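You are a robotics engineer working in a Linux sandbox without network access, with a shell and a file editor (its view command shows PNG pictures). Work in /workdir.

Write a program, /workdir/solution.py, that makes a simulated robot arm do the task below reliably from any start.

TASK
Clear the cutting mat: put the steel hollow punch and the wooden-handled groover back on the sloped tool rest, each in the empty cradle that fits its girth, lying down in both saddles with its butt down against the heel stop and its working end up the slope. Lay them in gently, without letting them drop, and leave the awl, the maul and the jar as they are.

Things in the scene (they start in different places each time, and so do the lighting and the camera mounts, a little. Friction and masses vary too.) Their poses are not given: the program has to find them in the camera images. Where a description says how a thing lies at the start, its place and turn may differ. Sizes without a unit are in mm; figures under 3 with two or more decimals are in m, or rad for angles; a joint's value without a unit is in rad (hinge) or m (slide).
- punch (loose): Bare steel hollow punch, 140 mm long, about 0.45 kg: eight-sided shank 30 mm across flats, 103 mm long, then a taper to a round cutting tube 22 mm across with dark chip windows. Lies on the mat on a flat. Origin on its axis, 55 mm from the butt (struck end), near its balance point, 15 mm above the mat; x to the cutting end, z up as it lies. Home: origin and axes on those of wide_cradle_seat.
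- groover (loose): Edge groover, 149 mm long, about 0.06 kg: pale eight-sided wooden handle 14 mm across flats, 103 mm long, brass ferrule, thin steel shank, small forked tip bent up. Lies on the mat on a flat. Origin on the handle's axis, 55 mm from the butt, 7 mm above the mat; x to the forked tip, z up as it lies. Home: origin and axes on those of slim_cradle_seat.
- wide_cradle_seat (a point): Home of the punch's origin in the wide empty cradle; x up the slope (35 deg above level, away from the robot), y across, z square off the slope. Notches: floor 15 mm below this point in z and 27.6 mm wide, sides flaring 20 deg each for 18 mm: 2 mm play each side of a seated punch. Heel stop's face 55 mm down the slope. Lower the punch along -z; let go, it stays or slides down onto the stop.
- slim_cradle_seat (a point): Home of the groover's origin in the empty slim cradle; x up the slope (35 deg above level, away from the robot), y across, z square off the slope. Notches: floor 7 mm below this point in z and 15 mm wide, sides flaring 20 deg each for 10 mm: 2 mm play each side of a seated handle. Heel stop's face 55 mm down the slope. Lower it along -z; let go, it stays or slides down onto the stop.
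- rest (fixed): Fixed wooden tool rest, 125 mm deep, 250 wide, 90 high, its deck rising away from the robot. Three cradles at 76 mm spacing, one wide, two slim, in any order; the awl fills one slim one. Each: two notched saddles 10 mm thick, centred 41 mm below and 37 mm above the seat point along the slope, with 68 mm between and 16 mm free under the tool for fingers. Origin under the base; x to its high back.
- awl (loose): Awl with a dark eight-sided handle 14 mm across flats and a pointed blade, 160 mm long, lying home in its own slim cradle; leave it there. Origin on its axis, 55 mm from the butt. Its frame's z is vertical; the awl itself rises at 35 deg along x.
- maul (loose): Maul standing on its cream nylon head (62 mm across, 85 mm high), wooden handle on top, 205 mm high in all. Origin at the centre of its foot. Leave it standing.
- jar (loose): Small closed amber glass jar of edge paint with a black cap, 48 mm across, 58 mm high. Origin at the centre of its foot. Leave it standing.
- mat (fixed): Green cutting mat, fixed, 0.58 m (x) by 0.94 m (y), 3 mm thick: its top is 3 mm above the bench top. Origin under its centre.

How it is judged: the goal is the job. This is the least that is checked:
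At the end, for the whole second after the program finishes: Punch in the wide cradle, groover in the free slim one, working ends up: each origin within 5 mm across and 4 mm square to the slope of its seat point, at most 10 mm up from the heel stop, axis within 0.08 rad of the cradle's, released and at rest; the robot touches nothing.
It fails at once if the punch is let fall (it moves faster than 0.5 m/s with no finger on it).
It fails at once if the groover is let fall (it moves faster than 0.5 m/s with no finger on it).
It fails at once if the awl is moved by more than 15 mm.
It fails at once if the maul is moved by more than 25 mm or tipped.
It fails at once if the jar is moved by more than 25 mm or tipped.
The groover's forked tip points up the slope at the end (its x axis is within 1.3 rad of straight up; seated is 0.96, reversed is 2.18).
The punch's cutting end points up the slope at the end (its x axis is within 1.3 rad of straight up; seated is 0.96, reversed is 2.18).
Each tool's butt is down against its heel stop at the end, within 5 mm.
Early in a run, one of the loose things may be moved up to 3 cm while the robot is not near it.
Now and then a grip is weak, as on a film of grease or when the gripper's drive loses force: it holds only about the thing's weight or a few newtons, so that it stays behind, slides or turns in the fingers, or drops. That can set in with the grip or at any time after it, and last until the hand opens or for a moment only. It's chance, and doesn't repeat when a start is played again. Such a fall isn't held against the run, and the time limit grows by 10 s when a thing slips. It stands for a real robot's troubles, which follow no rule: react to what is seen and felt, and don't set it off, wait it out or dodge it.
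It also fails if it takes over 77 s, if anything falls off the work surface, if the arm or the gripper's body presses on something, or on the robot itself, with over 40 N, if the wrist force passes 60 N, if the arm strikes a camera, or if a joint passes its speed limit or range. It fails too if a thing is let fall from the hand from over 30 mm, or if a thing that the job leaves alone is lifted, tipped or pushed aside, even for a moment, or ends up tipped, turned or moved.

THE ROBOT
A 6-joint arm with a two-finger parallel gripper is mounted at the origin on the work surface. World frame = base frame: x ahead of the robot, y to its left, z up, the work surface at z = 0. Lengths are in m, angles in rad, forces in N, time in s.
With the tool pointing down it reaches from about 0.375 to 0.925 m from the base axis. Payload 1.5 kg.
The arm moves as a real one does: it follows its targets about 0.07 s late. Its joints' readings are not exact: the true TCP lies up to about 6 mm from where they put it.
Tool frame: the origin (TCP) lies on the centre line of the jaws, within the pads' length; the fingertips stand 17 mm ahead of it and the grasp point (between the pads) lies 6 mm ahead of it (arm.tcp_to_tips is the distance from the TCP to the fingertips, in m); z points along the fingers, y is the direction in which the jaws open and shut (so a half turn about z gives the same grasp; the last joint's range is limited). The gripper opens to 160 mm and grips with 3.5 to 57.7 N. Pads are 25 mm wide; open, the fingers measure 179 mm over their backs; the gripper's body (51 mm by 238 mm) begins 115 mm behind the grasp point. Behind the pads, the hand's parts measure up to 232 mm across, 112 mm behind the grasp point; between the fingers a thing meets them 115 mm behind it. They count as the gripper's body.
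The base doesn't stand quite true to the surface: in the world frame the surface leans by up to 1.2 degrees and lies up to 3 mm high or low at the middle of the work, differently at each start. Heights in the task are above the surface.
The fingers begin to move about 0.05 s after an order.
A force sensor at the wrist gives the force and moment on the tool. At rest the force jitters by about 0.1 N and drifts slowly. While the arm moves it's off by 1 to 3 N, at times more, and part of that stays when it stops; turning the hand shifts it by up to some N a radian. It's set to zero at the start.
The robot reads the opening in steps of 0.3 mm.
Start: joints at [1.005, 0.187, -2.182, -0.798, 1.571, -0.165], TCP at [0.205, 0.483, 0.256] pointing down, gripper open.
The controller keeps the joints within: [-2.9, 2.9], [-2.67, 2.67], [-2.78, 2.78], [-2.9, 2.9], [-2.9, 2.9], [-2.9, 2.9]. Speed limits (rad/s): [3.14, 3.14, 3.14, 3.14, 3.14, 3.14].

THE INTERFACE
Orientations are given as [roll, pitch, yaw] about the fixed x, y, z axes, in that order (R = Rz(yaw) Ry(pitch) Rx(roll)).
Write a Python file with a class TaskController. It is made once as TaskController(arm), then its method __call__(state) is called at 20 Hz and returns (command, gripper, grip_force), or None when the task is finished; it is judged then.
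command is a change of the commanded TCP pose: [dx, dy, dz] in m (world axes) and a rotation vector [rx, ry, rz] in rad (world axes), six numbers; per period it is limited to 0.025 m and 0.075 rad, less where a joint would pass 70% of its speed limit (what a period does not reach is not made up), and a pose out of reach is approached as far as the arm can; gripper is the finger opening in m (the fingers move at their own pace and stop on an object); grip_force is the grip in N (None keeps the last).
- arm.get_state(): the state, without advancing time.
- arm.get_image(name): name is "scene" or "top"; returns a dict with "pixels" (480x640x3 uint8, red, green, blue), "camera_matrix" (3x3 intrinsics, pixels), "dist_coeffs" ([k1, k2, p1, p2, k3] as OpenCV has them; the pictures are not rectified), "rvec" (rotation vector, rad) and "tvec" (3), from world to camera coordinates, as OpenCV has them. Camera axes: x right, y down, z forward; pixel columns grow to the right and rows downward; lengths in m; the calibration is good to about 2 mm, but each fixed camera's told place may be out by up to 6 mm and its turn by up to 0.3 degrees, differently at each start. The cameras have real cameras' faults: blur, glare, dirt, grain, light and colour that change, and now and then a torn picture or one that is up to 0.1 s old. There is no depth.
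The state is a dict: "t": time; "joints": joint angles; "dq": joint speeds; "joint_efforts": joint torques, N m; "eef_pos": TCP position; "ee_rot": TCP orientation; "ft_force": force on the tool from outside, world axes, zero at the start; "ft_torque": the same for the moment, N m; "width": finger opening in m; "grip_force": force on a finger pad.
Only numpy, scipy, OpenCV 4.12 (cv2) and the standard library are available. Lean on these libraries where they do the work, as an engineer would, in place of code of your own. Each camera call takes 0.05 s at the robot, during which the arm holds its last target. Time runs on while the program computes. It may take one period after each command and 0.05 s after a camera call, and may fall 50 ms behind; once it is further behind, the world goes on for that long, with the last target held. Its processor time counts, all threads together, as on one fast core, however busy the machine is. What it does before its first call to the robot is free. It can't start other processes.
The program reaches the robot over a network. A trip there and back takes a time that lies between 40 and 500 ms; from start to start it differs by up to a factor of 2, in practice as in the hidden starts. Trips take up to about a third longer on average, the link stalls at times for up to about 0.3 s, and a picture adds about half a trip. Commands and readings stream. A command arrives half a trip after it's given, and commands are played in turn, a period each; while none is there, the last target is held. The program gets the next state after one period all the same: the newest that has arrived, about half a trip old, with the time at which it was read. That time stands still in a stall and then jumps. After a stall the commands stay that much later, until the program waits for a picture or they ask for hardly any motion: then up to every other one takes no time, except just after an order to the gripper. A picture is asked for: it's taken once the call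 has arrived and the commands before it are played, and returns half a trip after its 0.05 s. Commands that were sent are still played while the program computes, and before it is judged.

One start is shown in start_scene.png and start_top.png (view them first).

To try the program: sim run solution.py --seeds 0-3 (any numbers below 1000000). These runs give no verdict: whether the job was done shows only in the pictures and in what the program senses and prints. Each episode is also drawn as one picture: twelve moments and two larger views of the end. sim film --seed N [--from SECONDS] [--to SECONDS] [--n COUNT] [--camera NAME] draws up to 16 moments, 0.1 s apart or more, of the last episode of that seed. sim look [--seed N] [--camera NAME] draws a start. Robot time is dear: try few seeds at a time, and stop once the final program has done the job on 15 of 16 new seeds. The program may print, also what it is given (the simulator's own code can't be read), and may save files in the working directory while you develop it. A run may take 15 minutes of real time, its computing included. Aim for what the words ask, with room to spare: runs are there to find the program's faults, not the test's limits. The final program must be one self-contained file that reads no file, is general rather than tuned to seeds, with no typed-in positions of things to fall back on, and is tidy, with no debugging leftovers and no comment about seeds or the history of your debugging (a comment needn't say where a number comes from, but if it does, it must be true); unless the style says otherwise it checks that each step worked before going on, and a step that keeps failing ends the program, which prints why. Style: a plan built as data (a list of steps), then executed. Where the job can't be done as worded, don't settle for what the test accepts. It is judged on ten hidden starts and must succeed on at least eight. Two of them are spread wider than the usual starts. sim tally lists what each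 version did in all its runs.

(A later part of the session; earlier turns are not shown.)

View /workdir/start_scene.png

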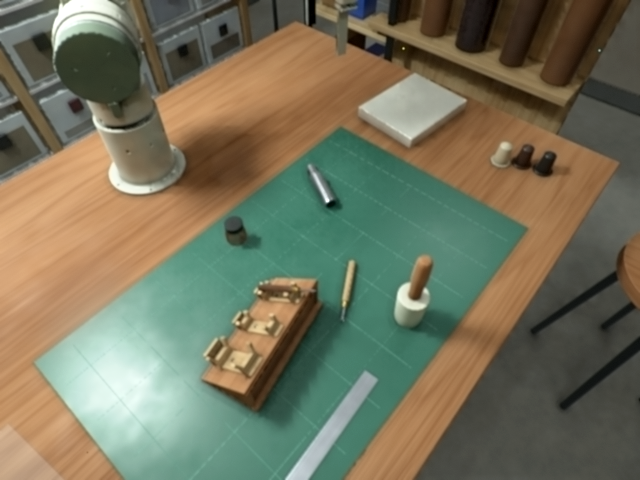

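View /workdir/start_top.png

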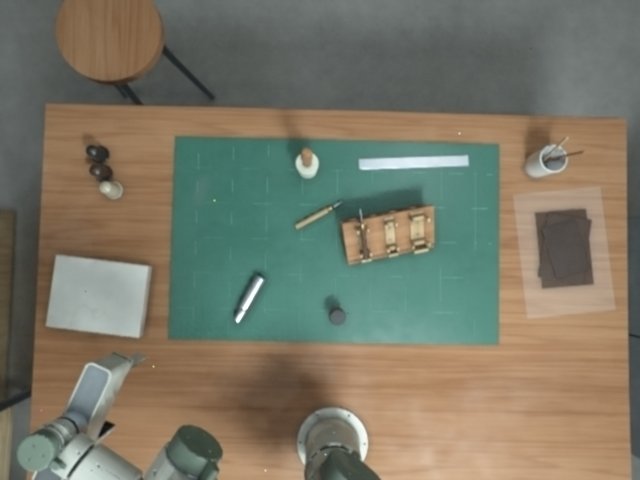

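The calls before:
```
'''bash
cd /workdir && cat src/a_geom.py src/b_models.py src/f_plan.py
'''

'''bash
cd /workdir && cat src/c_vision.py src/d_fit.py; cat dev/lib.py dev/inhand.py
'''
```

```text
"""Lays the hollow punch and the groover back in their cradles on the tool rest.

The two cameras are aligned on the mat's edges, and things are located by fitting
rendered models to both pictures.  A tool is gripped after the fingertips have felt
the mat, is lined up with its cradle by sight, and is then felt down into the saddles
and against the heel stop.  `build_plan` lists the steps; `TaskController` runs them.
"""
import copy
import itertools
from collections import Counter, deque
from dataclasses import dataclass

import cv2
import numpy as np
from scipy.optimize import least_squares
from scipy.spatial.transform import Rotation

cv2.setNumThreads(1)

MM = 1e-3
PERIOD = 0.05


class StepFailed(Exception):
    """A step's check did not pass; the message says why."""


# ---------------------------------------------------------------- poses (4x4 matrices)

def shift(x=0.0, y=0.0, z=0.0):
    pose = np.eye(4)
    pose[:3, 3] = x, y, z
    return pose


def turn(x=0.0, y=0.0, z=0.0):
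    """The pose that turns by the rotation vector (x, y, z)."""
    pose = np.eye(4)
    pose[:3, :3] = cv2.Rodrigues(np.array([x, y, z], float))[0]
    return pose


def nudge(v):
    """The pose for six numbers: a shift, then a rotation vector."""
    return shift(*v[:3]) @ turn(*v[3:])


def planar(x, y, yaw, z=0.0):
    return shift(x, y, z) @ turn(z=yaw)


def apply(pose, points):
    return points @ pose[:3, :3].T + pose[:3, 3]


def rotvec(pose):
    return Rotation.from_matrix(pose[:3, :3]).as_rotvec()


def heading(pose):
    return np.arctan2(pose[1, 0], pose[0, 0])


def wrap(angle):
    return (angle + np.pi) % (2 * np.pi) - np.pi


inv = np.linalg.inv


# ---------------------------------------------------------------- shapes

MAT_SIZE = np.array([0.58, 0.94])
MAT_THICKNESS = 3 * MM
SLOPE = np.radians(35)
CRADLE_SPACING = 76 * MM
BUTT = -55 * MM                 # along a tool, from its origin
FINGERTIP = 17 * MM             # ahead of the TCP
FINGER_HALF_WIDTH = 12.5 * MM


class Model:
    """Convex parts for drawing.  A part is (material, ring, ring), with rings in mm."""

    def __init__(self, parts):
        vertices, self.faces, planes, self.shades, centres = [], [], [], [], []
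        for material, first, second in parts:
            n, points = len(first), np.vstack([first, second]) * MM
            loops = [np.arange(n), np.arange(n, 2 * n)]
            loops += [np.array([i, (i + 1) % n, (i + 1) % n + n, i + n]) for i in range(n)]
            centre = points.mean(0)
            for loop in loops:
                corner = points[loop]
                normal = np.cross(corner[2] - corner[0], corner[-1] - corner[1])
                normal *= np.sign(normal @ (corner[0] - centre)) / np.linalg.norm(normal)
                self.faces.append(loop + len(vertices))
                planes.append(np.r_[normal, normal @ corner[0]])
                self.shades.append((material, *np.round(normal * 5).astype(int).tolist()))
                centres.append(centre)
            vertices.extend(points)
        self.vertices, self.planes, self.centres = map(np.array, (vertices, planes, centres))


def slab(material, outline, y0, y1):
    """An outline in x-z, extruded along y."""
    return (material, *([(x, y, z) for x, z in outline] for y in (y0, y1)))


def block(material, x0, x1, y0, y1, z0, z1):
    return slab(material, [(x0, z0), (x1, z0), (x1, z1), (x0, z1)], y0, y1)


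def rod(material, x0, x1, r0, r1=None, sides=8):
    """A rod along x; the radii are to the flats.  Many sides let it show a highlight."""
    angles = (np.arange(sides) + 0.5) * 2 * np.pi / sides
    ring = np.c_[np.cos(angles), np.sin(angles)] / np.cos(np.pi / sides)
    return material, np.c_[np.full(sides, x0), ring * r0], np.c_[np.full(sides, x1), ring * (r1 or r0)]


def upright(material, z0, z1, r0, r1=None):
    """An eight-sided rod along z."""
    _, first, second = rod(material, z0, z1, r0, r1)
    return material, first[:, ::-1], second[:, ::-1]


def cradle_model(radius, floor_width, notch_depth, half_width):
    """A cradle in its seat's frame."""
    floor, half = -radius, floor_width / 2
    base, top, flare = floor - 16, floor + notch_depth, notch_depth * np.tan(np.radians(20))
    horn = [(half, floor), (half + 5.5, floor), (half + 5.5 + flare, top), (half + flare, top)]
    parts = [block("plate", -61, 50.5, -half_width, half_width, base - 3, base),
             block("stop", -66.5, -55, -half_width, half_width, base, top - 3)]
    for x in (-41, 37):
        parts.append(block("saddle", x - 5, x + 5, -half_width, half_width, base, floor))
        parts += [("saddle", *([(x + dx, side * y, z) for y, z in horn] for dx in (-5, 5)))
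                  for side in (-1, 1)]
    return Model(parts)


def finger_model(side):
    """A finger on its slide, in the tool frame, with the jaws shut."""
    def ring(z, inner, outer):
        return [(x, side * y, z) for x, y in ((-12.5, inner), (12.5, inner), (12.5, outer), (-12.5, outer))]
    return Model([(f"slide{side}", ring(-118, -4, 39), ring(-106, -4, 39)),
                  (f"finger{side}", ring(-106, 3, 12), ring(-37.5, 3, 9.7)),
                  (f"pad{side}", ring(-37.5, 0, 9.7), ring(17, 0, 8.5))])


def body_model():
    half = [(24.5, -111), (24.5, 111), (17.5, 118), (-17.5, 118)]
    outline = half + [(-x, -y) for x, y in half]
    return Model([("body", *([(x, y, z) for x, y in outline] for z in (-119, -200)))])


# Sizes that the task does not give were fitted to camera pictures.
REST_LAYERS = [
    Model([block("base", -64, 61.5, -125, 125, 0, 9)]),
    Model([slab("wall", [(-52.5, 17.5), (-52.5, 8), (50, 8), (50, 87)], -122.5, 122.5)]),
    Model([slab("deck", [(-56, 22.5), (47, 92), (50.5, 87), (-52.5, 17.5)], -125, 125)]),
]
WIDE_SEAT = shift(-17.2 * MM, 0, 88 * MM) @ turn(y=-SLOPE)
SLIM_SEAT = WIDE_SEAT @ shift(z=-8 * MM)
SLIM_CRADLE = cradle_model(7, 15, 10, 12.5)
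CRADLES = {"punch": (cradle_model(15, 27.6, 18, 19.7), WIDE_SEAT),
           "groover": (SLIM_CRADLE, SLIM_SEAT),
           "awl": (SLIM_CRADLE, SLIM_SEAT)}
AWL = Model([rod("dark", -55, 48, 7), rod("brass", 48, 58, 5), rod("blade", 58, 105, 1.5)])
GRIPPER_BODY = body_model()
FINGERS = {side: finger_model(side) for side in (-1, 1)}


@dataclass(frozen=True, eq=False)
class Thing:
    """A loose thing.  `inside` and `outside` are points (along, across) in its outline
    and around it, about the point `height` above the mat; `kind` is how it looks."""
    model: Model
    radius: float
    height: float
    inside: np.ndarray
    outside: np.ndarray
    kind: str
    tip: float = 0.0
    grip_force: float = 0.0
    handle: tuple = ()          # heights at which an upright wooden handle shows


def tool(parts, radius, body_end, tip, kind, grip_force):
    along = np.linspace(-51, body_end - 4, 9)
    inside = [(x, y * radius) for x in along for y in (-0.5, 0.5)]
    outside = [(x, y * (radius + 13)) for x in along[::2] for y in (-1, 1)]
    outside += [(x, y * radius) for x in (-68, body_end + 14) for y in (-0.6, 0.6)]
    return Thing(Model(parts), radius * MM, radius * MM, np.array(inside) * MM, np.array(outside) * MM,
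                 kind, tip * MM, grip_force)


def standing(parts, radius, height, kind, handle=()):
    angles = np.arange(12) * np.pi / 6
    ring = np.c_[np.cos(angles), np.sin(angles)] * radius * MM
    return Thing(Model(parts), radius * MM, height * MM, np.vstack([0.8 * ring, 0.4 * ring[::2]]), 1.7 * ring,
                 kind, handle=handle)


THINGS = {
    "maul": standing([upright("nylon", 0, 85, 30), upright("handle", 85, 170, 11, 15),
                      upright("handle", 170, 205, 15, 12)], 31, 60, "pale", (0.13, 0.15, 0.17, 0.19)),
    "groover": tool([rod("handle", -55, 46.5, 7.2), rod("brass", 46.5, 59, 5), rod("neck", 59, 71, 1.9, sides=4), rod("blade", 71, 90, 2, sides=4)],
                    7, 59, 94, "wood", 35.0),
    "jar": standing([upright("glass", 0, 44, 23), upright("cap", 44, 58, 21)], 24, 35, "dark"),
    "punch": tool([rod("butt", -55, -52, 13, 15, 12), rod("shank", -52, 46, 15, sides=20), rod("shoulder", 46, 49, 15, 13, 12),
                   rod("taper", 49, 60, 13, 10.5, 12), rod("tube", 60, 85, 10.5, sides=12)],
                  15, 85, 85, "steel", 50.0),
}
TOOLS = ("punch", "groover")


def rest_scene(pose, order):
    """The rest with its cradles in the given order, from left to right."""
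    scene = [(model, pose, pose[:3, 3] + [0, 0, i - 3]) for i, model in enumerate(REST_LAYERS)]
    for name, seat in rest_seats(pose, order).items():
        scene.append((CRADLES[name][0], seat, seat[:3, 3]))
        if name == "awl":
            scene.append((AWL, seat, seat[:3, 3] + [0, 0, 0.01]))
    return scene


def rest_seats(pose, order):
    return {name: pose @ shift(y=(1 - i) * CRADLE_SPACING) @ CRADLES[name][1] for i, name in enumerate(order)}


def thing_scene(name, pose):
    return [(THINGS[name].model, pose, pose[:3, 3])]


def finger_scene(hand, width):
    return [(model, hand @ shift(y=side * width / 2), apply(hand, np.array([0, side * 0.02, 0])))
            for side, model in FINGERS.items()]


def body_scene(hand):
    return [(GRIPPER_BODY, hand, apply(hand, np.array([0, 0, -0.2])))]


def load_scene(name, hand, held):
    return [(THINGS[name].model, hand @ held, hand[:3, 3])]


# ---------------------------------------------------------------- the arm

# Link lengths, identified from the arm's own joint and TCP readings.
SHOULDER, SIDESTEP, UPPER_ARM, FOREARM, WRIST, HAND = 0.3396, 0.0863, 0.4205, 0.3339, 0.2065, 0.2582
START_JOINTS = np.array([1.005, 0.187, -2.182, -0.798, 1.571, -0.165])
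JOINT_RANGE = np.array([2.88, 2.65, 2.76, 2.88, 2.88, 2.88])    # a little inside the controller's
DOWN = turn(x=np.pi)


def arm_frames(q):
    """Frames at the shoulder, the elbow, the two ends of the wrist link, and the TCP."""
    shoulder = turn(z=q[0]) @ shift(0, SIDESTEP, SHOULDER) @ turn(y=q[1])
    elbow = shoulder @ shift(z=UPPER_ARM) @ turn(y=-q[2])
    wrist = elbow @ shift(z=FOREARM) @ turn(y=q[3] - np.pi / 2)
    neck = wrist @ shift(x=WRIST) @ turn(x=q[4] + np.pi / 2)
    return shoulder, elbow, wrist, neck, neck @ turn(z=q[5]) @ shift(z=HAND)


def joints_for(hand, margin=0.0):
    """The elbow-up joint angles for a TCP pose, or None where it is out of range."""
    x, y, z = hand[:3, 3] - HAND * hand[:3, 2]
    if np.hypot(x, y) < 2 * SIDESTEP:
        return None
    q1 = np.arctan2(y, x) - np.arcsin(SIDESTEP / np.hypot(x, y))
    pitch, roll, spin = Rotation.from_matrix((turn(z=-q1) @ hand @ DOWN)[:3, :3]).as_euler("YXZ")
    out = x * np.cos(q1) + y * np.sin(q1) - WRIST * np.cos(pitch)
    up = z - SHOULDER + WRIST * np.sin(pitch)
    cosine = (out ** 2 + up ** 2 - UPPER_ARM ** 2 - FOREARM ** 2) / (2 * UPPER_ARM * FOREARM)
    if abs(cosine) > 0.97 or out < 0.155:       # stretched out, or the wrist too near the column
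        return None
    q3 = -np.arccos(cosine)
    q2 = np.arctan2(out, up) + np.arctan2(FOREARM * np.sin(q3), UPPER_ARM + FOREARM * cosine)
    q = np.array([q1, q2, q3, pitch + np.pi / 2 - q2 + q3, roll + np.pi / 2, -spin])
    return q if np.all(np.abs(q) <= JOINT_RANGE - margin) else None


def corners(low, high):
    return np.array(list(itertools.product(*zip(low, high))))


def arm_clouds(q):
    """Point clouds whose outlines cover the gripper's body (the first) and the arm."""
    shoulder, elbow, wrist, neck, hand = arm_frames(q)
    boxes = [(hand, (-0.0255, -0.119, -0.2), (0.0255, 0.119, -0.118)),
             (neck, (-0.03, -0.03, -0.04), (0.03, 0.03, 0.06)),
             (wrist, (-0.045, -0.035, -0.035), (WRIST, 0.035, 0.035)),
             (elbow, (-0.05, -0.14, -0.06), (0.05, -0.035, FOREARM + 0.04)),
             (elbow, (-0.07, -0.28, -0.07), (0.07, -0.035, 0.07)),
             (shoulder, (-0.08, -0.28, -0.08), (0.08, -0.1, UPPER_ARM))]
    return [apply(frame, corners(low, high)) for frame, low, high in boxes]


# ---------------------------------------------------------------- planning grasps and paths

ABOVE_STOP = 9 * MM             # a tool is lowered this far up the slope, then slid down
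OVER_SEAT = shift(x=ABOVE_STOP, z=50 * MM)
TIP_CLEARANCE = 1.2 * MM        # of the fingertips over the mat, in a grasp
JAW_PLAY = 32 * MM              # opening beyond a tool's girth, going down over it


def rest_gap(rest, points):
    """Distance from a hull round the rest and its cradles."""
    x, y, z = np.moveaxis(apply(inv(rest), points), -1, 0)
    over_cradles = apply(inv(rest @ WIDE_SEAT), points)[..., 2] - 4 * MM
    return np.max([np.abs(y) - 0.125, -0.076 - x, x - 0.063, z - 0.118, over_cradles], axis=0)


def standing_gap(pose, radius, height, points):
    offset = points - pose[:3, 3]
    return np.maximum(np.hypot(offset[..., 0], offset[..., 1]) - radius, offset[..., 2] - height)


def lying_gap(pose, radius, tip, points):
    local = apply(inv(pose), points)
    local[..., 0] -= np.clip(local[..., 0], BUTT + radius, tip - radius)
    return np.linalg.norm(local, axis=-1) - radius


BODY_POINTS = np.array([point for point in itertools.product(
    (-0.0255, 0.0255), np.linspace(-0.119, 0.119, 13), np.linspace(-0.2, -0.106, 4))])
FINGER_POINTS = np.array([point for point in itertools.product(
    (-FINGER_HALF_WIDTH, FINGER_HALF_WIDTH), (-1, 1), np.linspace(-0.1, FINGERTIP, 6))])


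class Planner:
    """Finds grasps and paths for one tool that keep clear of everything else."""

    BODY_MARGIN = 10 * MM
    COMFORT = 12 * MM
    JOINT_MARGIN = np.array([0.05, 0.05, 0.1, 0.25, 0.05, 0.04])    # kept in hand when a grasp is chosen
    TRAVEL_GAPS = {"maul": 0.04, "jar": 0.03, "rest": 0.02, "awl": 0.025, "tool": 0.025}

    def __init__(self, cell, name):
        self.cell, self.name, self.thing = cell, name, THINGS[name]

    def gaps(self, joints, width, held=None):
        """For each obstacle, its distance from the hand and its load at each joint vector."""
        points = [BODY_POINTS, FINGER_POINTS * [1, width / 2 + 0.01, 1]]
        radii = [self.BODY_MARGIN, 0]
        if held is not None:
            points.append(apply(held, np.outer(np.linspace(BUTT, self.thing.tip, 9), [1, 0, 0])))
            radii.append(self.thing.radius)
        radii = np.r_[np.repeat(radii, list(map(len, points))), np.full(5, 0.065)]
        points, link = np.vstack(points), np.outer(np.linspace(0, WRIST, 5), [1, 0, 0])
        cloud = np.array([np.vstack([apply(frames[4], points), apply(frames[2], link)])
                          for frames in map(arm_frames, joints)])
        cell = self.cell
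        other = next(name for name in TOOLS if name != self.name)
        gaps = {"maul": np.minimum(standing_gap(cell.poses["maul"], 0.031, 0.085, cloud),
                                   standing_gap(cell.poses["maul"], 0.017, 0.205, cloud)),
                "jar": standing_gap(cell.poses["jar"], 0.024, 0.058, cloud),
                "rest": rest_gap(cell.rest, cloud),
                "awl": lying_gap(cell.seats["awl"], 7 * MM, 0.105, cloud),
                "tool": lying_gap(cell.poses[other], THINGS[other].radius, THINGS[other].tip, cloud)}
        return {obstacle: (gap - radii).min(1) for obstacle, gap in gaps.items()}

    def room(self, hands, width, held=None, at_rest=False, margin=JOINT_MARGIN):
        """The least gap over some hand poses; -1 if one of them is out of reach."""
        joints = [joints_for(hand, margin) for hand in hands]
        if any(q is None for q in joints) or np.ptp(joints, axis=0).max() > 1.5:
            return -1.0
        return min(gap.min() for obstacle, gap in self.gaps(joints, width, held).items()
                   if not (at_rest and obstacle == "rest"))

    def grasp(self, along, lean, flipped):
        """The tool's pose in a hand that leans towards its working end and grips it at `along`."""
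        depth = (self.thing.radius - TIP_CLEARANCE - FINGER_HALF_WIDTH * abs(np.sin(lean))) / np.cos(lean)
        return inv(shift(x=along) @ turn(y=lean) @ DOWN @ turn(z=np.pi * flipped) @ shift(z=depth - FINGERTIP))

    @staticmethod
    def way_in(pose, held):
        """Hand poses from high over a lying tool down to its grasp."""
        near = pose @ shift(z=0.04) @ inv(held)
        return [shift(z=0.075) @ near, shift(z=0.035) @ near, near, pose @ inv(held)]

    def room_to_seat(self, held, margin=0.01):
        """The least gap with a tool held so on its way into its cradle; -1 if it can't go in."""
        pads = apply(inv(held), corners((-FINGER_HALF_WIDTH, 0, -0.005), (FINGER_HALF_WIDTH, 0, FINGERTIP)))
        if pads[:, 0].min() < -32 * MM or pads[:, 0].max() > 25 * MM or pads[:, 2].min() < -self.thing.radius - 8 * MM:
            return -1.0
        if held[2, 2] > -0.75:
            return -1.0
        seat = self.cell.seats[self.name]
        over = seat @ OVER_SEAT @ inv(held)
        hands = [shift(z=0.1) @ over, shift(z=0.05) @ over, over, seat @ inv(held)]
        return self.room(hands, 2 * self.thing.radius + 0.018, at_rest=True, margin=margin)

    def best_grasp(self, pose, at_rest=False):
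        """The best way to take a lying tool, if possible one that also suits its cradle."""
        options = [(abs(along) * 25 + abs(lean) + 0.05 * (lean < 0) + 0.02 * flipped, along, lean, flipped)
                   for along in (0, -0.01, 0.008) for lean in (0, 0.15, 0.3, 0.45, 0.6, -0.15, -0.3, -0.45, -0.6)
                   for flipped in (0, 1)]
        best, least = None, np.inf
        for cost, *grasp in sorted(options):
            if cost >= least:
                break
            held = self.grasp(*grasp)
            room = self.room(self.way_in(pose, held), 2 * self.thing.radius + JAW_PLAY, at_rest=at_rest)
            if room < 0:
                continue
            seating = self.room_to_seat(held, self.JOINT_MARGIN)
            cost += 3 if seating < 0 else 4 * max(0, 1 - seating / self.COMFORT) ** 2
            cost += 6 * max(0, 1 - room / self.COMFORT) ** 2
            if cost < least:
                best, least = held, cost
        return best

    def resting_place(self, hand, held):
        """A free pose on the mat to lay the tool down in, from which it can go to its cradle."""
        plane = self.cell.lying_plane(self.name)
        now = inv(plane) @ hand @ held
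        grid = [(x, y) for x in np.arange(-0.15, 0.16, 0.05) for y in np.arange(-0.35, 0.36, 0.05)]
        turns = np.arange(-3, 3.1, 0.5)
        options = [(5 * np.hypot(*(np.subtract(xy, now[:2, 3]))) + abs(a) / 3, *xy, heading(now) + a)
                   for xy in grid for a in turns]
        lean = np.arctan2(-held[2, 0], -held[2, 2])
        tilt = turn(y=np.clip(lean, -0.8, 0.8) - lean)
        width, plain = 2 * self.thing.radius + JAW_PLAY, self.grasp(0, 0.15, 0)
        for _, *place in sorted(options):
            pose = plane @ planar(*place)
            if (self.room(self.way_in(pose, plain), width, plain) > 0.03
                    and self.room(self.way_in(pose @ tilt, held), width, held) > 0.02):
                return pose, pose @ tilt @ inv(held)
        raise StepFailed(f"there is no free place to lay the {self.name} down")

    def route(self, start, goal, width, held=None):
        """Joint vectors, one per period: up, across at the lowest safe height, and down."""
        best, most = None, -np.inf
        for height in (0.0, 0.14, 0.17, 0.2, 0.24, 0.28, 0.33):
            rise, fall = (straight(end, shift(z=max(0, height - end[2, 3])) @ end) for end in (start, goal))
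            if rise is None or fall is None:
                continue
            joints = timed([*rise, *np.linspace(rise[-1], fall[-1], 12), *fall[::-1]], 0.45)
            gaps = self.gaps(np.r_[joints[::2], joints[-1:]], width, held)
            spare = min(gap.min() - min(self.TRAVEL_GAPS[obstacle], gap[0], gap[-1]) for obstacle, gap in gaps.items())
            if spare > most:
                best, most = joints, spare
            if spare > -2 * MM:
                break
        if most < -12 * MM:
            raise StepFailed("there is no clear path")
        return best


def straight(start, goal):
    """Joint vectors along a straight line between two hand poses, or None if out of reach."""
    move, swing = goal[:3, 3] - start[:3, 3], rotvec(inv(start) @ goal)
    joints = [joints_for(shift(*u * move) @ start @ turn(*u * swing))
              for u in np.linspace(0, 1, 2 + int(np.linalg.norm(move) / 0.02))]
    return None if any(q is None for q in joints) else joints


def timed(joints, speed):
    """Resamples a joint path at the control rate, with smooth starts, corners and stops."""
    joints, hands = np.array(joints), [arm_frames(q)[4] for q in joints]
    spans = [max(np.abs(q1 - q0).max() / 1.7, np.linalg.norm(b[:3, 3] - a[:3, 3]) / speed,
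                 np.linalg.norm(rotvec(inv(a) @ b)) / 1.35, 1e-6)
             for q0, q1, a, b in zip(joints, joints[1:], hands, hands[1:])]
    times, window = np.r_[0, np.cumsum(spans)], np.hanning(11)[1:-1]
    ticks = np.arange(1 - len(window), times[-1] / PERIOD + len(window)) * PERIOD
    return np.array([np.convolve(np.interp(ticks, times, angles), window / window.sum(), "valid")
                     for angles in joints.T]).T[1:]
```

```text
# ---------------------------------------------------------------- cameras

class View:
    """One rectified picture; `pose` takes world points to camera coordinates."""

    def __init__(self, shot, pose=None):
        self.matrix = np.asarray(shot["camera_matrix"], float)
        maps = cv2.initUndistortRectifyMap(self.matrix, np.asarray(shot["dist_coeffs"], float), None,
                                           self.matrix, shot["pixels"].shape[1::-1], cv2.CV_16SC2)
        self.pixels = np.float32(cv2.remap(shot["pixels"], *maps, cv2.INTER_CUBIC, borderMode=cv2.BORDER_REPLICATE))
        self.pose = nudge(np.r_[shot["tvec"], shot["rvec"]]) if pose is None else pose

    @property
    def eye(self):
        return -self.pose[:3, 3] @ self.pose[:3, :3]

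    def project(self, points):
        uvw = apply(self.matrix @ self.pose[:3], points.reshape(-1, 3))
        return (uvw[:, :2] / np.maximum(uvw[:, 2:], 0.05)).reshape(points.shape[:-1] + (2,))

    def rays(self, uv):
        return np.c_[uv, np.ones(len(uv))] @ inv(self.matrix).T

    def plan_view(self, image, frame, cell, shape):
        """Resamples `image` on the x-y plane of `frame`: columns along x, rows along y."""
        to_image = self.matrix @ (self.pose @ frame)[:3, [0, 1, 3]] * [cell, cell, 1]
        return cv2.warpPerspective(image, to_image, shape[::-1], flags=cv2.INTER_LINEAR | cv2.WARP_INVERSE_MAP)

    def green(self):
        """Green less red: positive on the mat, negative on wood, little changed by glare."""
        return cv2.GaussianBlur(self.pixels[..., 1] - self.pixels[..., 0], (0, 0), 0.7)


def sample(image, uv):
    uv = uv.astype(np.float32)
    return cv2.remap(image, uv[..., 0], uv[..., 1], cv2.INTER_LINEAR,
                     borderMode=cv2.BORDER_CONSTANT, borderValue=np.nan)


def rough_mat(top):
    """The mat's pose from the green patch of its size within the arm's reach."""
    cell, corner = 4 * MM, np.array([0.0, -0.9])
    green = top.plan_view(top.green(), shift(*corner), cell, (450, 300))
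    mask = cv2.morphologyEx(np.uint8(green > 2), cv2.MORPH_OPEN, np.ones((5, 5)))
    contours = cv2.findContours(mask, cv2.RETR_EXTERNAL, cv2.CHAIN_APPROX_SIMPLE)[0]
    for centre, size, angle in map(cv2.minAreaRect, contours):
        if np.abs(np.sort(size) * cell - MAT_SIZE).max() < 0.06:
            return planar(*(corner + np.array(centre) * cell),
                          np.radians((angle + 45) % 90 - 45), MAT_THICKNESS)
    raise StepFailed("the mat is not in view")


def mat_edge_points(view, mat, reach):
    """Rays to the mat's outline, each with its side's outward normal and its height."""
    green, steps = view.green(), np.linspace(-reach, reach, 61)
    eye, found = apply(inv(mat), view.eye), []
    for axis, sign in itertools.product((0, 1), (-1, 1)):
        normal = sign * np.eye(3)[axis]
        along = np.linspace(-0.47, 0.47, 40)[:, None] * MAT_SIZE[1 - axis] * np.eye(3)[1 - axis]
        height = -MAT_THICKNESS if eye @ normal > MAT_SIZE[axis] / 2 else 0.0
        edge = along + normal * MAT_SIZE[axis] / 2 + [0, 0, height]
        uv = view.project(apply(mat, edge[:, None] + steps[:, None] * normal))
        for line, profile in zip(uv, sample(green, uv)):
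            if np.isfinite(profile).all() and profile[:5].min() > 0 > profile[-5:].max():
                fall = -np.diff(profile)
                weight = np.maximum(fall - 0.4 * fall.max(), 0)
                point = weight @ (line[1:] + line[:-1]) / (2 * weight.sum())
                found.append(np.r_[point, normal[:2], MAT_SIZE[axis] / 2, height])
    if len(found) < 40:
        raise StepFailed("too little of the mat's edge is in view")
    found = np.array(found)
    return view.rays(found[:, :2]), found[:, 2:4], found[:, 4], found[:, 5]


def align_cameras(views, mat):
    """Corrects the views' poses so that both see the same mat; returns its top's pose."""
    told, first = [view.pose for view in views], mat
    spread = np.r_[0.03, 0.03, 0.003, 0.012, 0.012, 0.05, np.tile(np.repeat([3 * MM, 0.0025], 3), 2)]

    def unpack(x):
        v = (x * spread).reshape(3, 6)
        return first @ nudge(v[0]), [nudge(d) @ pose for d, pose in zip(v[1:], told)]

    def residuals(x, edges):
        surface, poses = unpack(x)
        out = [x]
        for pose, (rays, normals, offsets, heights) in zip(poses, edges):
            camera = inv(pose @ surface)
            rays = rays @ camera[:3, :3].T
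            hits = camera[:3, 3] + rays * ((heights - camera[2, 3]) / rays[:, 2])[:, None]
            miss = (np.sum(hits[:, :2] * normals, 1) - offsets) / (1.5 * MM)
            out.append(miss / (1 + miss ** 2) ** 0.25)
        return np.concatenate(out)

    x = np.zeros(18)
    for reach in (0.03, 0.012):
        edges = [mat_edge_points(view, mat, reach) for view in views]
        x = least_squares(residuals, x, args=(edges,), method="lm", ftol=1e-3).x
        mat, poses = unpack(x)
        for view, pose in zip(views, poses):
            view.pose = pose
    return mat


# ---------------------------------------------------------------- fitting models to pictures
#
# A scene is a list of (model, pose, anchor).  Entries are drawn in order of their
# anchors' distance from the camera, the farthest first.

SUPERSAMPLE = 3
LUMA_BLUR, CHROMA_BLUR = 1.0, 2.8       # px, measured on the mat's edges
TO_YCC = np.float32([[0.299, 0.587, 0.114], [0.701, -0.587, -0.114], [-0.299, -0.587, 0.886]])


def blur(image, sigma):
    size = 2 * round(2.2 * sigma) + 1
    return cv2.GaussianBlur(image, (size, size), sigma).reshape(image.shape)


def scene_clouds(scene):
    return [apply(pose, model.vertices) for model, pose, _ in scene]


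class Band:
    """The brightness or the colour of a patch, explained by one free value per face."""

    def __init__(self, target, background, seen, sigma, likeness):
        self.target, self.background = (image.reshape(seen.size, -1) for image in (target, background))
        self.seen, self.sigma, self.likeness = seen, sigma, likeness

    def shade(self, error, uncovered, relief):
        """The share of the background's light that shadow may have taken, to explain `error`."""
        return np.clip(-relief * error / self.background, 0, 0.7 * uncovered ** 2)

    def explain(self, cover, differences, relief=0.0, shadow=0.0):
        """Solves for the faces' values and, given some `relief`, the shadows; returns the misfit."""
        cover = blur(cover, self.sigma).reshape(self.seen.size, -1)
        self.near = np.flatnonzero((cover[:, 0] < 0.998) & self.seen)
        self.cover, self.weight, self.shadow = cover[self.near, 1:], np.float32(1), shadow
        rest = self.target - cover[:, :1] * self.background
        for _ in range(3 if relief else 1):
            weighted = self.cover * self.weight
            self.solver = np.linalg.inv(weighted.T @ self.cover + self.likeness * differences) @ weighted.T
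            self.values = self.solver @ (rest + self.shadow * self.background)[self.near]
            error = rest.copy()
            error[self.near] -= self.cover @ self.values
            if relief:
                self.shadow = self.shade(error, cover[:, :1], relief)
            error += self.shadow * self.background
            self.error = error[self.near]
            self.weight = 1 / (1 + np.sum(self.error ** 2, 1, keepdims=True) / 8)
        return float(8 * np.log1p(np.sum(error[self.seen] ** 2, 1) / 8).sum())

    def unexplained(self, faces, uncovered):
        """What is left of the band by a sharp drawing, and how much background shows."""
        faces, uncovered = (blur(image, self.sigma).reshape(self.seen.size, -1) for image in (faces, uncovered))
        return self.target - faces - uncovered * self.background, uncovered


class Patch:
    """The part of a picture around a scene; `relief` is how far dark background passes for shadow."""

    def __init__(self, look, scene, margin=10, relief=0.85):
        self.relief = relief
        uv, size = look.view.project(np.vstack(scene_clouds(scene))), look.unknown.shape[::-1]
        low = np.clip(uv.min(0) - margin, 0, np.subtract(size, 8)).astype(int)
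        high = np.clip(uv.max(0) + margin + 1, low + 8, size).astype(int)
        window = np.s_[low[1]:high[1], low[0]:high[0]]
        picture, background = (image[window] @ TO_YCC.T for image in (look.view.pixels + 1, look.background))
        self.view, self.corner, self.shape, self.labels = look.view, low, picture.shape[:2], {}
        noise, seen = 0.04 * (background[..., 0].mean() + 20), ~look.unknown[window].ravel()
        picture, background = picture / noise, background / noise
        self.bands = (Band(picture[..., 0], background[..., 0], seen, LUMA_BLUR, 0.3),
                      Band(picture[..., 1:], background[..., 1:], seen, CHROMA_BLUR, 10.0))

    def draw(self, scene):
        """A supersampled picture of shade numbers; 0 is the background."""
        canvas = np.zeros(np.multiply(self.shape, SUPERSAMPLE), np.uint8)
        eye = self.view.eye
        for model, pose, _ in sorted(scene, key=lambda entry: -np.linalg.norm(entry[2] - eye)):
            uv = self.view.project(apply(pose, model.vertices)) - self.corner
            uv = np.int32(np.round(((uv + 0.5) * SUPERSAMPLE - 0.5) * 16))
            local = (eye - pose[:3, 3]) @ pose[:3, :3]
            facing = np.flatnonzero(model.planes[:, :3] @ local > model.planes[:, 3])
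            for i in facing[np.argsort(-np.linalg.norm(model.centres[facing] - local, axis=1))]:
                label = self.labels.setdefault(model.shades[i], len(self.labels) + 1)
                cv2.fillConvexPoly(canvas, uv[model.faces[i]], label, cv2.LINE_8, 4)
        return canvas

    def explain(self, scene):
        """Gives every face the colour that suits the picture best; returns the misfit."""
        canvas, count = self.draw(scene), len(self.labels) + 1
        rows, columns = (np.arange(n) // SUPERSAMPLE for n in canvas.shape)
        index = (rows[:, None] * self.shape[1] + columns) * count + canvas
        cover = np.bincount(index.ravel(), minlength=np.prod(self.shape) * count)
        cover = np.float32(cover).reshape(*self.shape, count) / SUPERSAMPLE ** 2
        materials = np.array([shade[0] for shade in self.labels])
        same = materials[:, None] == materials
        differences = np.float32(1.001 * np.eye(count - 1) - same / same.sum(1))
        luma, chroma = self.bands
        cost = luma.explain(cover, differences, relief=self.relief)
        return cost + chroma.explain(cover, differences, shadow=self.soften(luma.shadow))

    def soften(self, shadow):
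        return blur(shadow.reshape(self.shape), CHROMA_BLUR).reshape(-1, 1)

    def errors(self, scene):
        """Each band's errors for another scene drawn in the colours last found."""
        luma, chroma = self.bands
        values = np.hstack([luma.values, chroma.values])
        palette = np.zeros((256, 4), np.float32)
        palette[0, 3] = 1
        palette[1:, :3] = values.mean(0)
        palette[1:len(values) + 1, :3] = values
        image = cv2.resize(palette.take(self.draw(scene), 0), self.shape[::-1], interpolation=cv2.INTER_AREA)
        light, uncovered = luma.unexplained(image[..., 0], image[..., 3])
        colour, _ = chroma.unexplained(image[..., 1:3], image[..., 3])
        shadow = luma.shade(light, uncovered, self.relief)
        return ((light + shadow * luma.background)[luma.near],
                (colour + self.soften(shadow) * chroma.background)[chroma.near])

    def slopes(self, pairs):
        """For each band, how its errors fall between the scenes of each pair, per half step."""
        falls = [[(b - a) / 2 for a, b in zip(self.errors(ahead), self.errors(behind))] for ahead, behind in pairs]
        return zip(self.bands, map(np.array, zip(*falls)))


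def misfit(patches, scene):
    return sum(patch.explain(scene) for patch in patches)


def fit(patches, scene_of, steps, spread, start=None, rounds=6):
    """Gauss-Newton fit of `scene_of(x)`; x is expected within `spread` of zero.

    `steps` are changes of x that move the scene by about 1 mm.  Returns x and its cost.
    """
    steps = np.asarray(steps, float)
    prior = 60 * (steps / spread) ** 2      # weighty, since neighbouring pixels err together

    def cost_of(x):
        return misfit(patches, scene_of(x)) + prior @ (x / steps) ** 2

    x = np.zeros(len(steps)) if start is None else np.array(start, float)
    cost = cost_of(x)
    for _ in range(rounds):
        normal, pull = np.diag(prior), -prior * x / steps
        pairs = [(scene_of(x + step), scene_of(x - step)) for step in np.diag(steps)]
        for band, slopes in (entry for patch in patches for entry in patch.slopes(pairs)):
            slopes -= band.cover @ (band.solver @ slopes)
            weighted = (slopes * band.weight).reshape(len(x), -1)
            normal += weighted @ slopes.reshape(len(x), -1).T
            pull += weighted @ band.error.ravel()
        move = np.linalg.solve(normal, pull)
        move /= max(1, np.abs(move).max() / 2)
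        origin, before = x, cost
        for gain in (0.6, 1.4, 3):
            trial = cost_of(origin + gain * move * steps)
            if trial < cost:
                x, cost = origin + gain * move * steps, trial
            elif gain > 1:
                break
        if before - cost < 5:
            break
        cost_of(x)              # the next slopes start from the colours at x
    return x, cost


def best_along(patches, scene_of, x, axis, reach=15 * MM):
    """Scans one of a fit's lengths, over more than the fit alone would bridge."""
    trials = x + np.outer(np.arange(-reach, reach + MM, 3 * MM), np.eye(len(x))[axis])
    return min(trials, key=lambda trial: misfit(patches, scene_of(trial)))


import pickle,time,sys,glob
for f in sorted(glob.glob('/workdir/src/*.py')): exec(compile(open(f).read(),f,'exec'))
np.set_printoptions(precision=2,suppress=True,linewidth=200)
def show(p,sc,size=300):
    p.explain(sc);ims=[]
    for bd in p.bands:
        im=bd.background*(1-bd.shadow);im[bd.near]=bd.target[bd.near]-bd.error;ims.append(im)
    a=p.view.pixels[p.corner[1]:p.corner[1]+p.shape[0],p.corner[0]:p.corner[0]+p.shape[1]]
    m=np.linalg.lstsq(np.hstack([bd.target for bd in p.bands]),a.reshape(-1,3),rcond=None)[0]
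    b=np.clip(np.hstack(ims)@m,0,255).reshape(a.shape)*(.5+.5*p.bands[0].seen.reshape(p.shape+(1,)))
    cv=p.draw(sc)
    k=size/max(p.shape);out=np.zeros((size,2*size,3),np.uint8)
    for i,x in enumerate((a,b)):
        y=cv2.resize(np.uint8(x)[...,::-1],(int(p.shape[1]*k),int(p.shape[0]*k)),interpolation=cv2.INTER_CUBIC)
        if i: y[cv2.morphologyEx(cv2.resize(np.uint8(cv>0),y.shape[1::-1]),cv2.MORPH_GRADIENT,np.ones((2,2)))>0]=(0,0,255)
        out[:y.shape[0],i*size:i*size+y.shape[1]]=y
    return out
def overlay(v,cell,box,k=1.5):
    im=cv2.resize(np.uint8(v.pixels[...,::-1]),None,fx=k,fy=k)
    P=lambda p:tuple(np.int32(np.round((v.project(p[None])[0]+.5)*k-.5)).tolist())
    for n,p in cell.poses.items():
        if n in TOOLS: cv2.line(im,P(apply(p,np.array([BUTT,0,0]))),P(apply(p,np.array([.02,0,0]))),(0,0,255) if n=='punch' else (255,0,0),1);cv2.circle(im,P(apply(p,np.array([THINGS[n].tip,0,0]))),2,(0,255,255),-1)
        else: cv2.circle(im,P(p[:3,3]+[0,0,.085 if n=='maul' else .058]),3,(255,0,255) if n=='maul' else (255,255,0),-1)
    for n,p in cell.seats.items(): cv2.circle(im,P(p[:3,3]),3,dict(punch=(0,0,255),groover=(255,0,0),awl=(0,255,0))[n],-1)
    return im[int(box[1]*k):int(box[3]*k),int(box[0]*k):int(box[2]*k)]
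def load(fn):
    L=pickle.load(open(fn,'rb'));shots=[[L['shots'][2*i+j][1] for j in(0,1)] for i in range(3)]
    L['views']=[View(dict(a,pixels=np.uint8(np.median([a['pixels'],b['pixels'],c['pixels']],0)))) for a,b,c in zip(*shots)]
    L['cell']=Workcell(L['views']);return L
def looks_at(L,call,fingers=False):
    n,t,i,d,held,off=call;c=L['cell']
    for k in('poses','sureness'): setattr(c,k,copy.deepcopy(d[k]))
    vs=[View(L['shots'][i+j][1],c.cameras[j]) for j in(0,1)];st=L['shots'][i+1][2];hand=arm_frames(st['joints'])[4]
    hid=[x+off for x in arm_clouds(st['joints'])]
    if fingers: hid+=scene_clouds(finger_scene(shift(*off)@hand,st['width']))
    return c.looks(vs,hid),hand,st
exec(open('/workdir/dev/lib.py').read())
from multiprocessing import Pool
a0=arm_clouds;arm_clouds=lambda q:a0(q)[1:]
def one(fn):
  global arm_clouds
  L=load(fn);txt=[fn];c=L['cell'];truth={i:(t,h,F) for t,i,h,F in L.get('seated',[])};O=np.zeros(3)
  for call in L['calls']:
    n,t,i,d,held,off=call
    if n=='confirm' and i+1<len(L['shots']):
      arm_clouds=lambda q:a0(q)[1:]
      looks,hand,st=looks_at(L,call);t0=time.process_time()
      O=O+c.find_hand([l.without(c.clouds()) for l in looks],shift(*O)@hand,st['width']);txt.append('confirm %s %.2fs'%(O*1e3,time.process_time()-t0))
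    if n=='lift':
      s2=[k for k in L['states'] if k['tag']=='lift' and k['t']>st['t']][0];sl=(inv(shift(*O)@arm_frames(s2['joints'])[4]@held)@d['poses'][t])[:3,3];h0=held@shift(x=sl[0]);O[2]=off[2];txt.append('  slide %s'%(sl*1e3))
    if n=='inspect':
      looks,hand,st=looks_at(L,call);t0=time.process_time();looks=[l.without(c.clouds(but=t)) for l in looks];w=st['width'];c.sureness[t]=1e4
      if hand[1,3]<0: O=O+c.find_hand(looks,shift(*O)@hand,w,(t,h0))
      seen=shift(*O)@hand;h=c.find_slip(t,looks,seen,w,h0);dd=inv(h0)@h
      s='%s %.1f off %s slid %s pitch %.3f %s %.2fs'%(t,st['t'],O*1e3,dd[:3,3]*1e3,rotvec(dd)[1],c.dbg,time.process_time()-t0)
      if i+2 in truth: err=inv(c.seats[t])@shift(*O)@truth[i+2][1]@h0;s+='   TRUTH ERR %s'%(err[:3,3]*1e3)
      txt.append(s)
      if EMU:
        s='      '
        for e in(turn(y=.25),turn(y=-.25),turn(y=.8),shift(x=.02),shift(x=-.02)):
          dd=inv(h0)@c.find_slip(t,looks,seen,w,h0@e);s+=' | %.0f %.2f %s'%(dd[0,3]*1e3,rotvec(dd)[1],c.dbg[:3])
        txt.append(s)
  return txt
EMU=sys.argv[1]=='e'
with Pool(4) as p: R=p.map(one,sys.argv[2:])
for x in R: print('\n  '.join(x))
```

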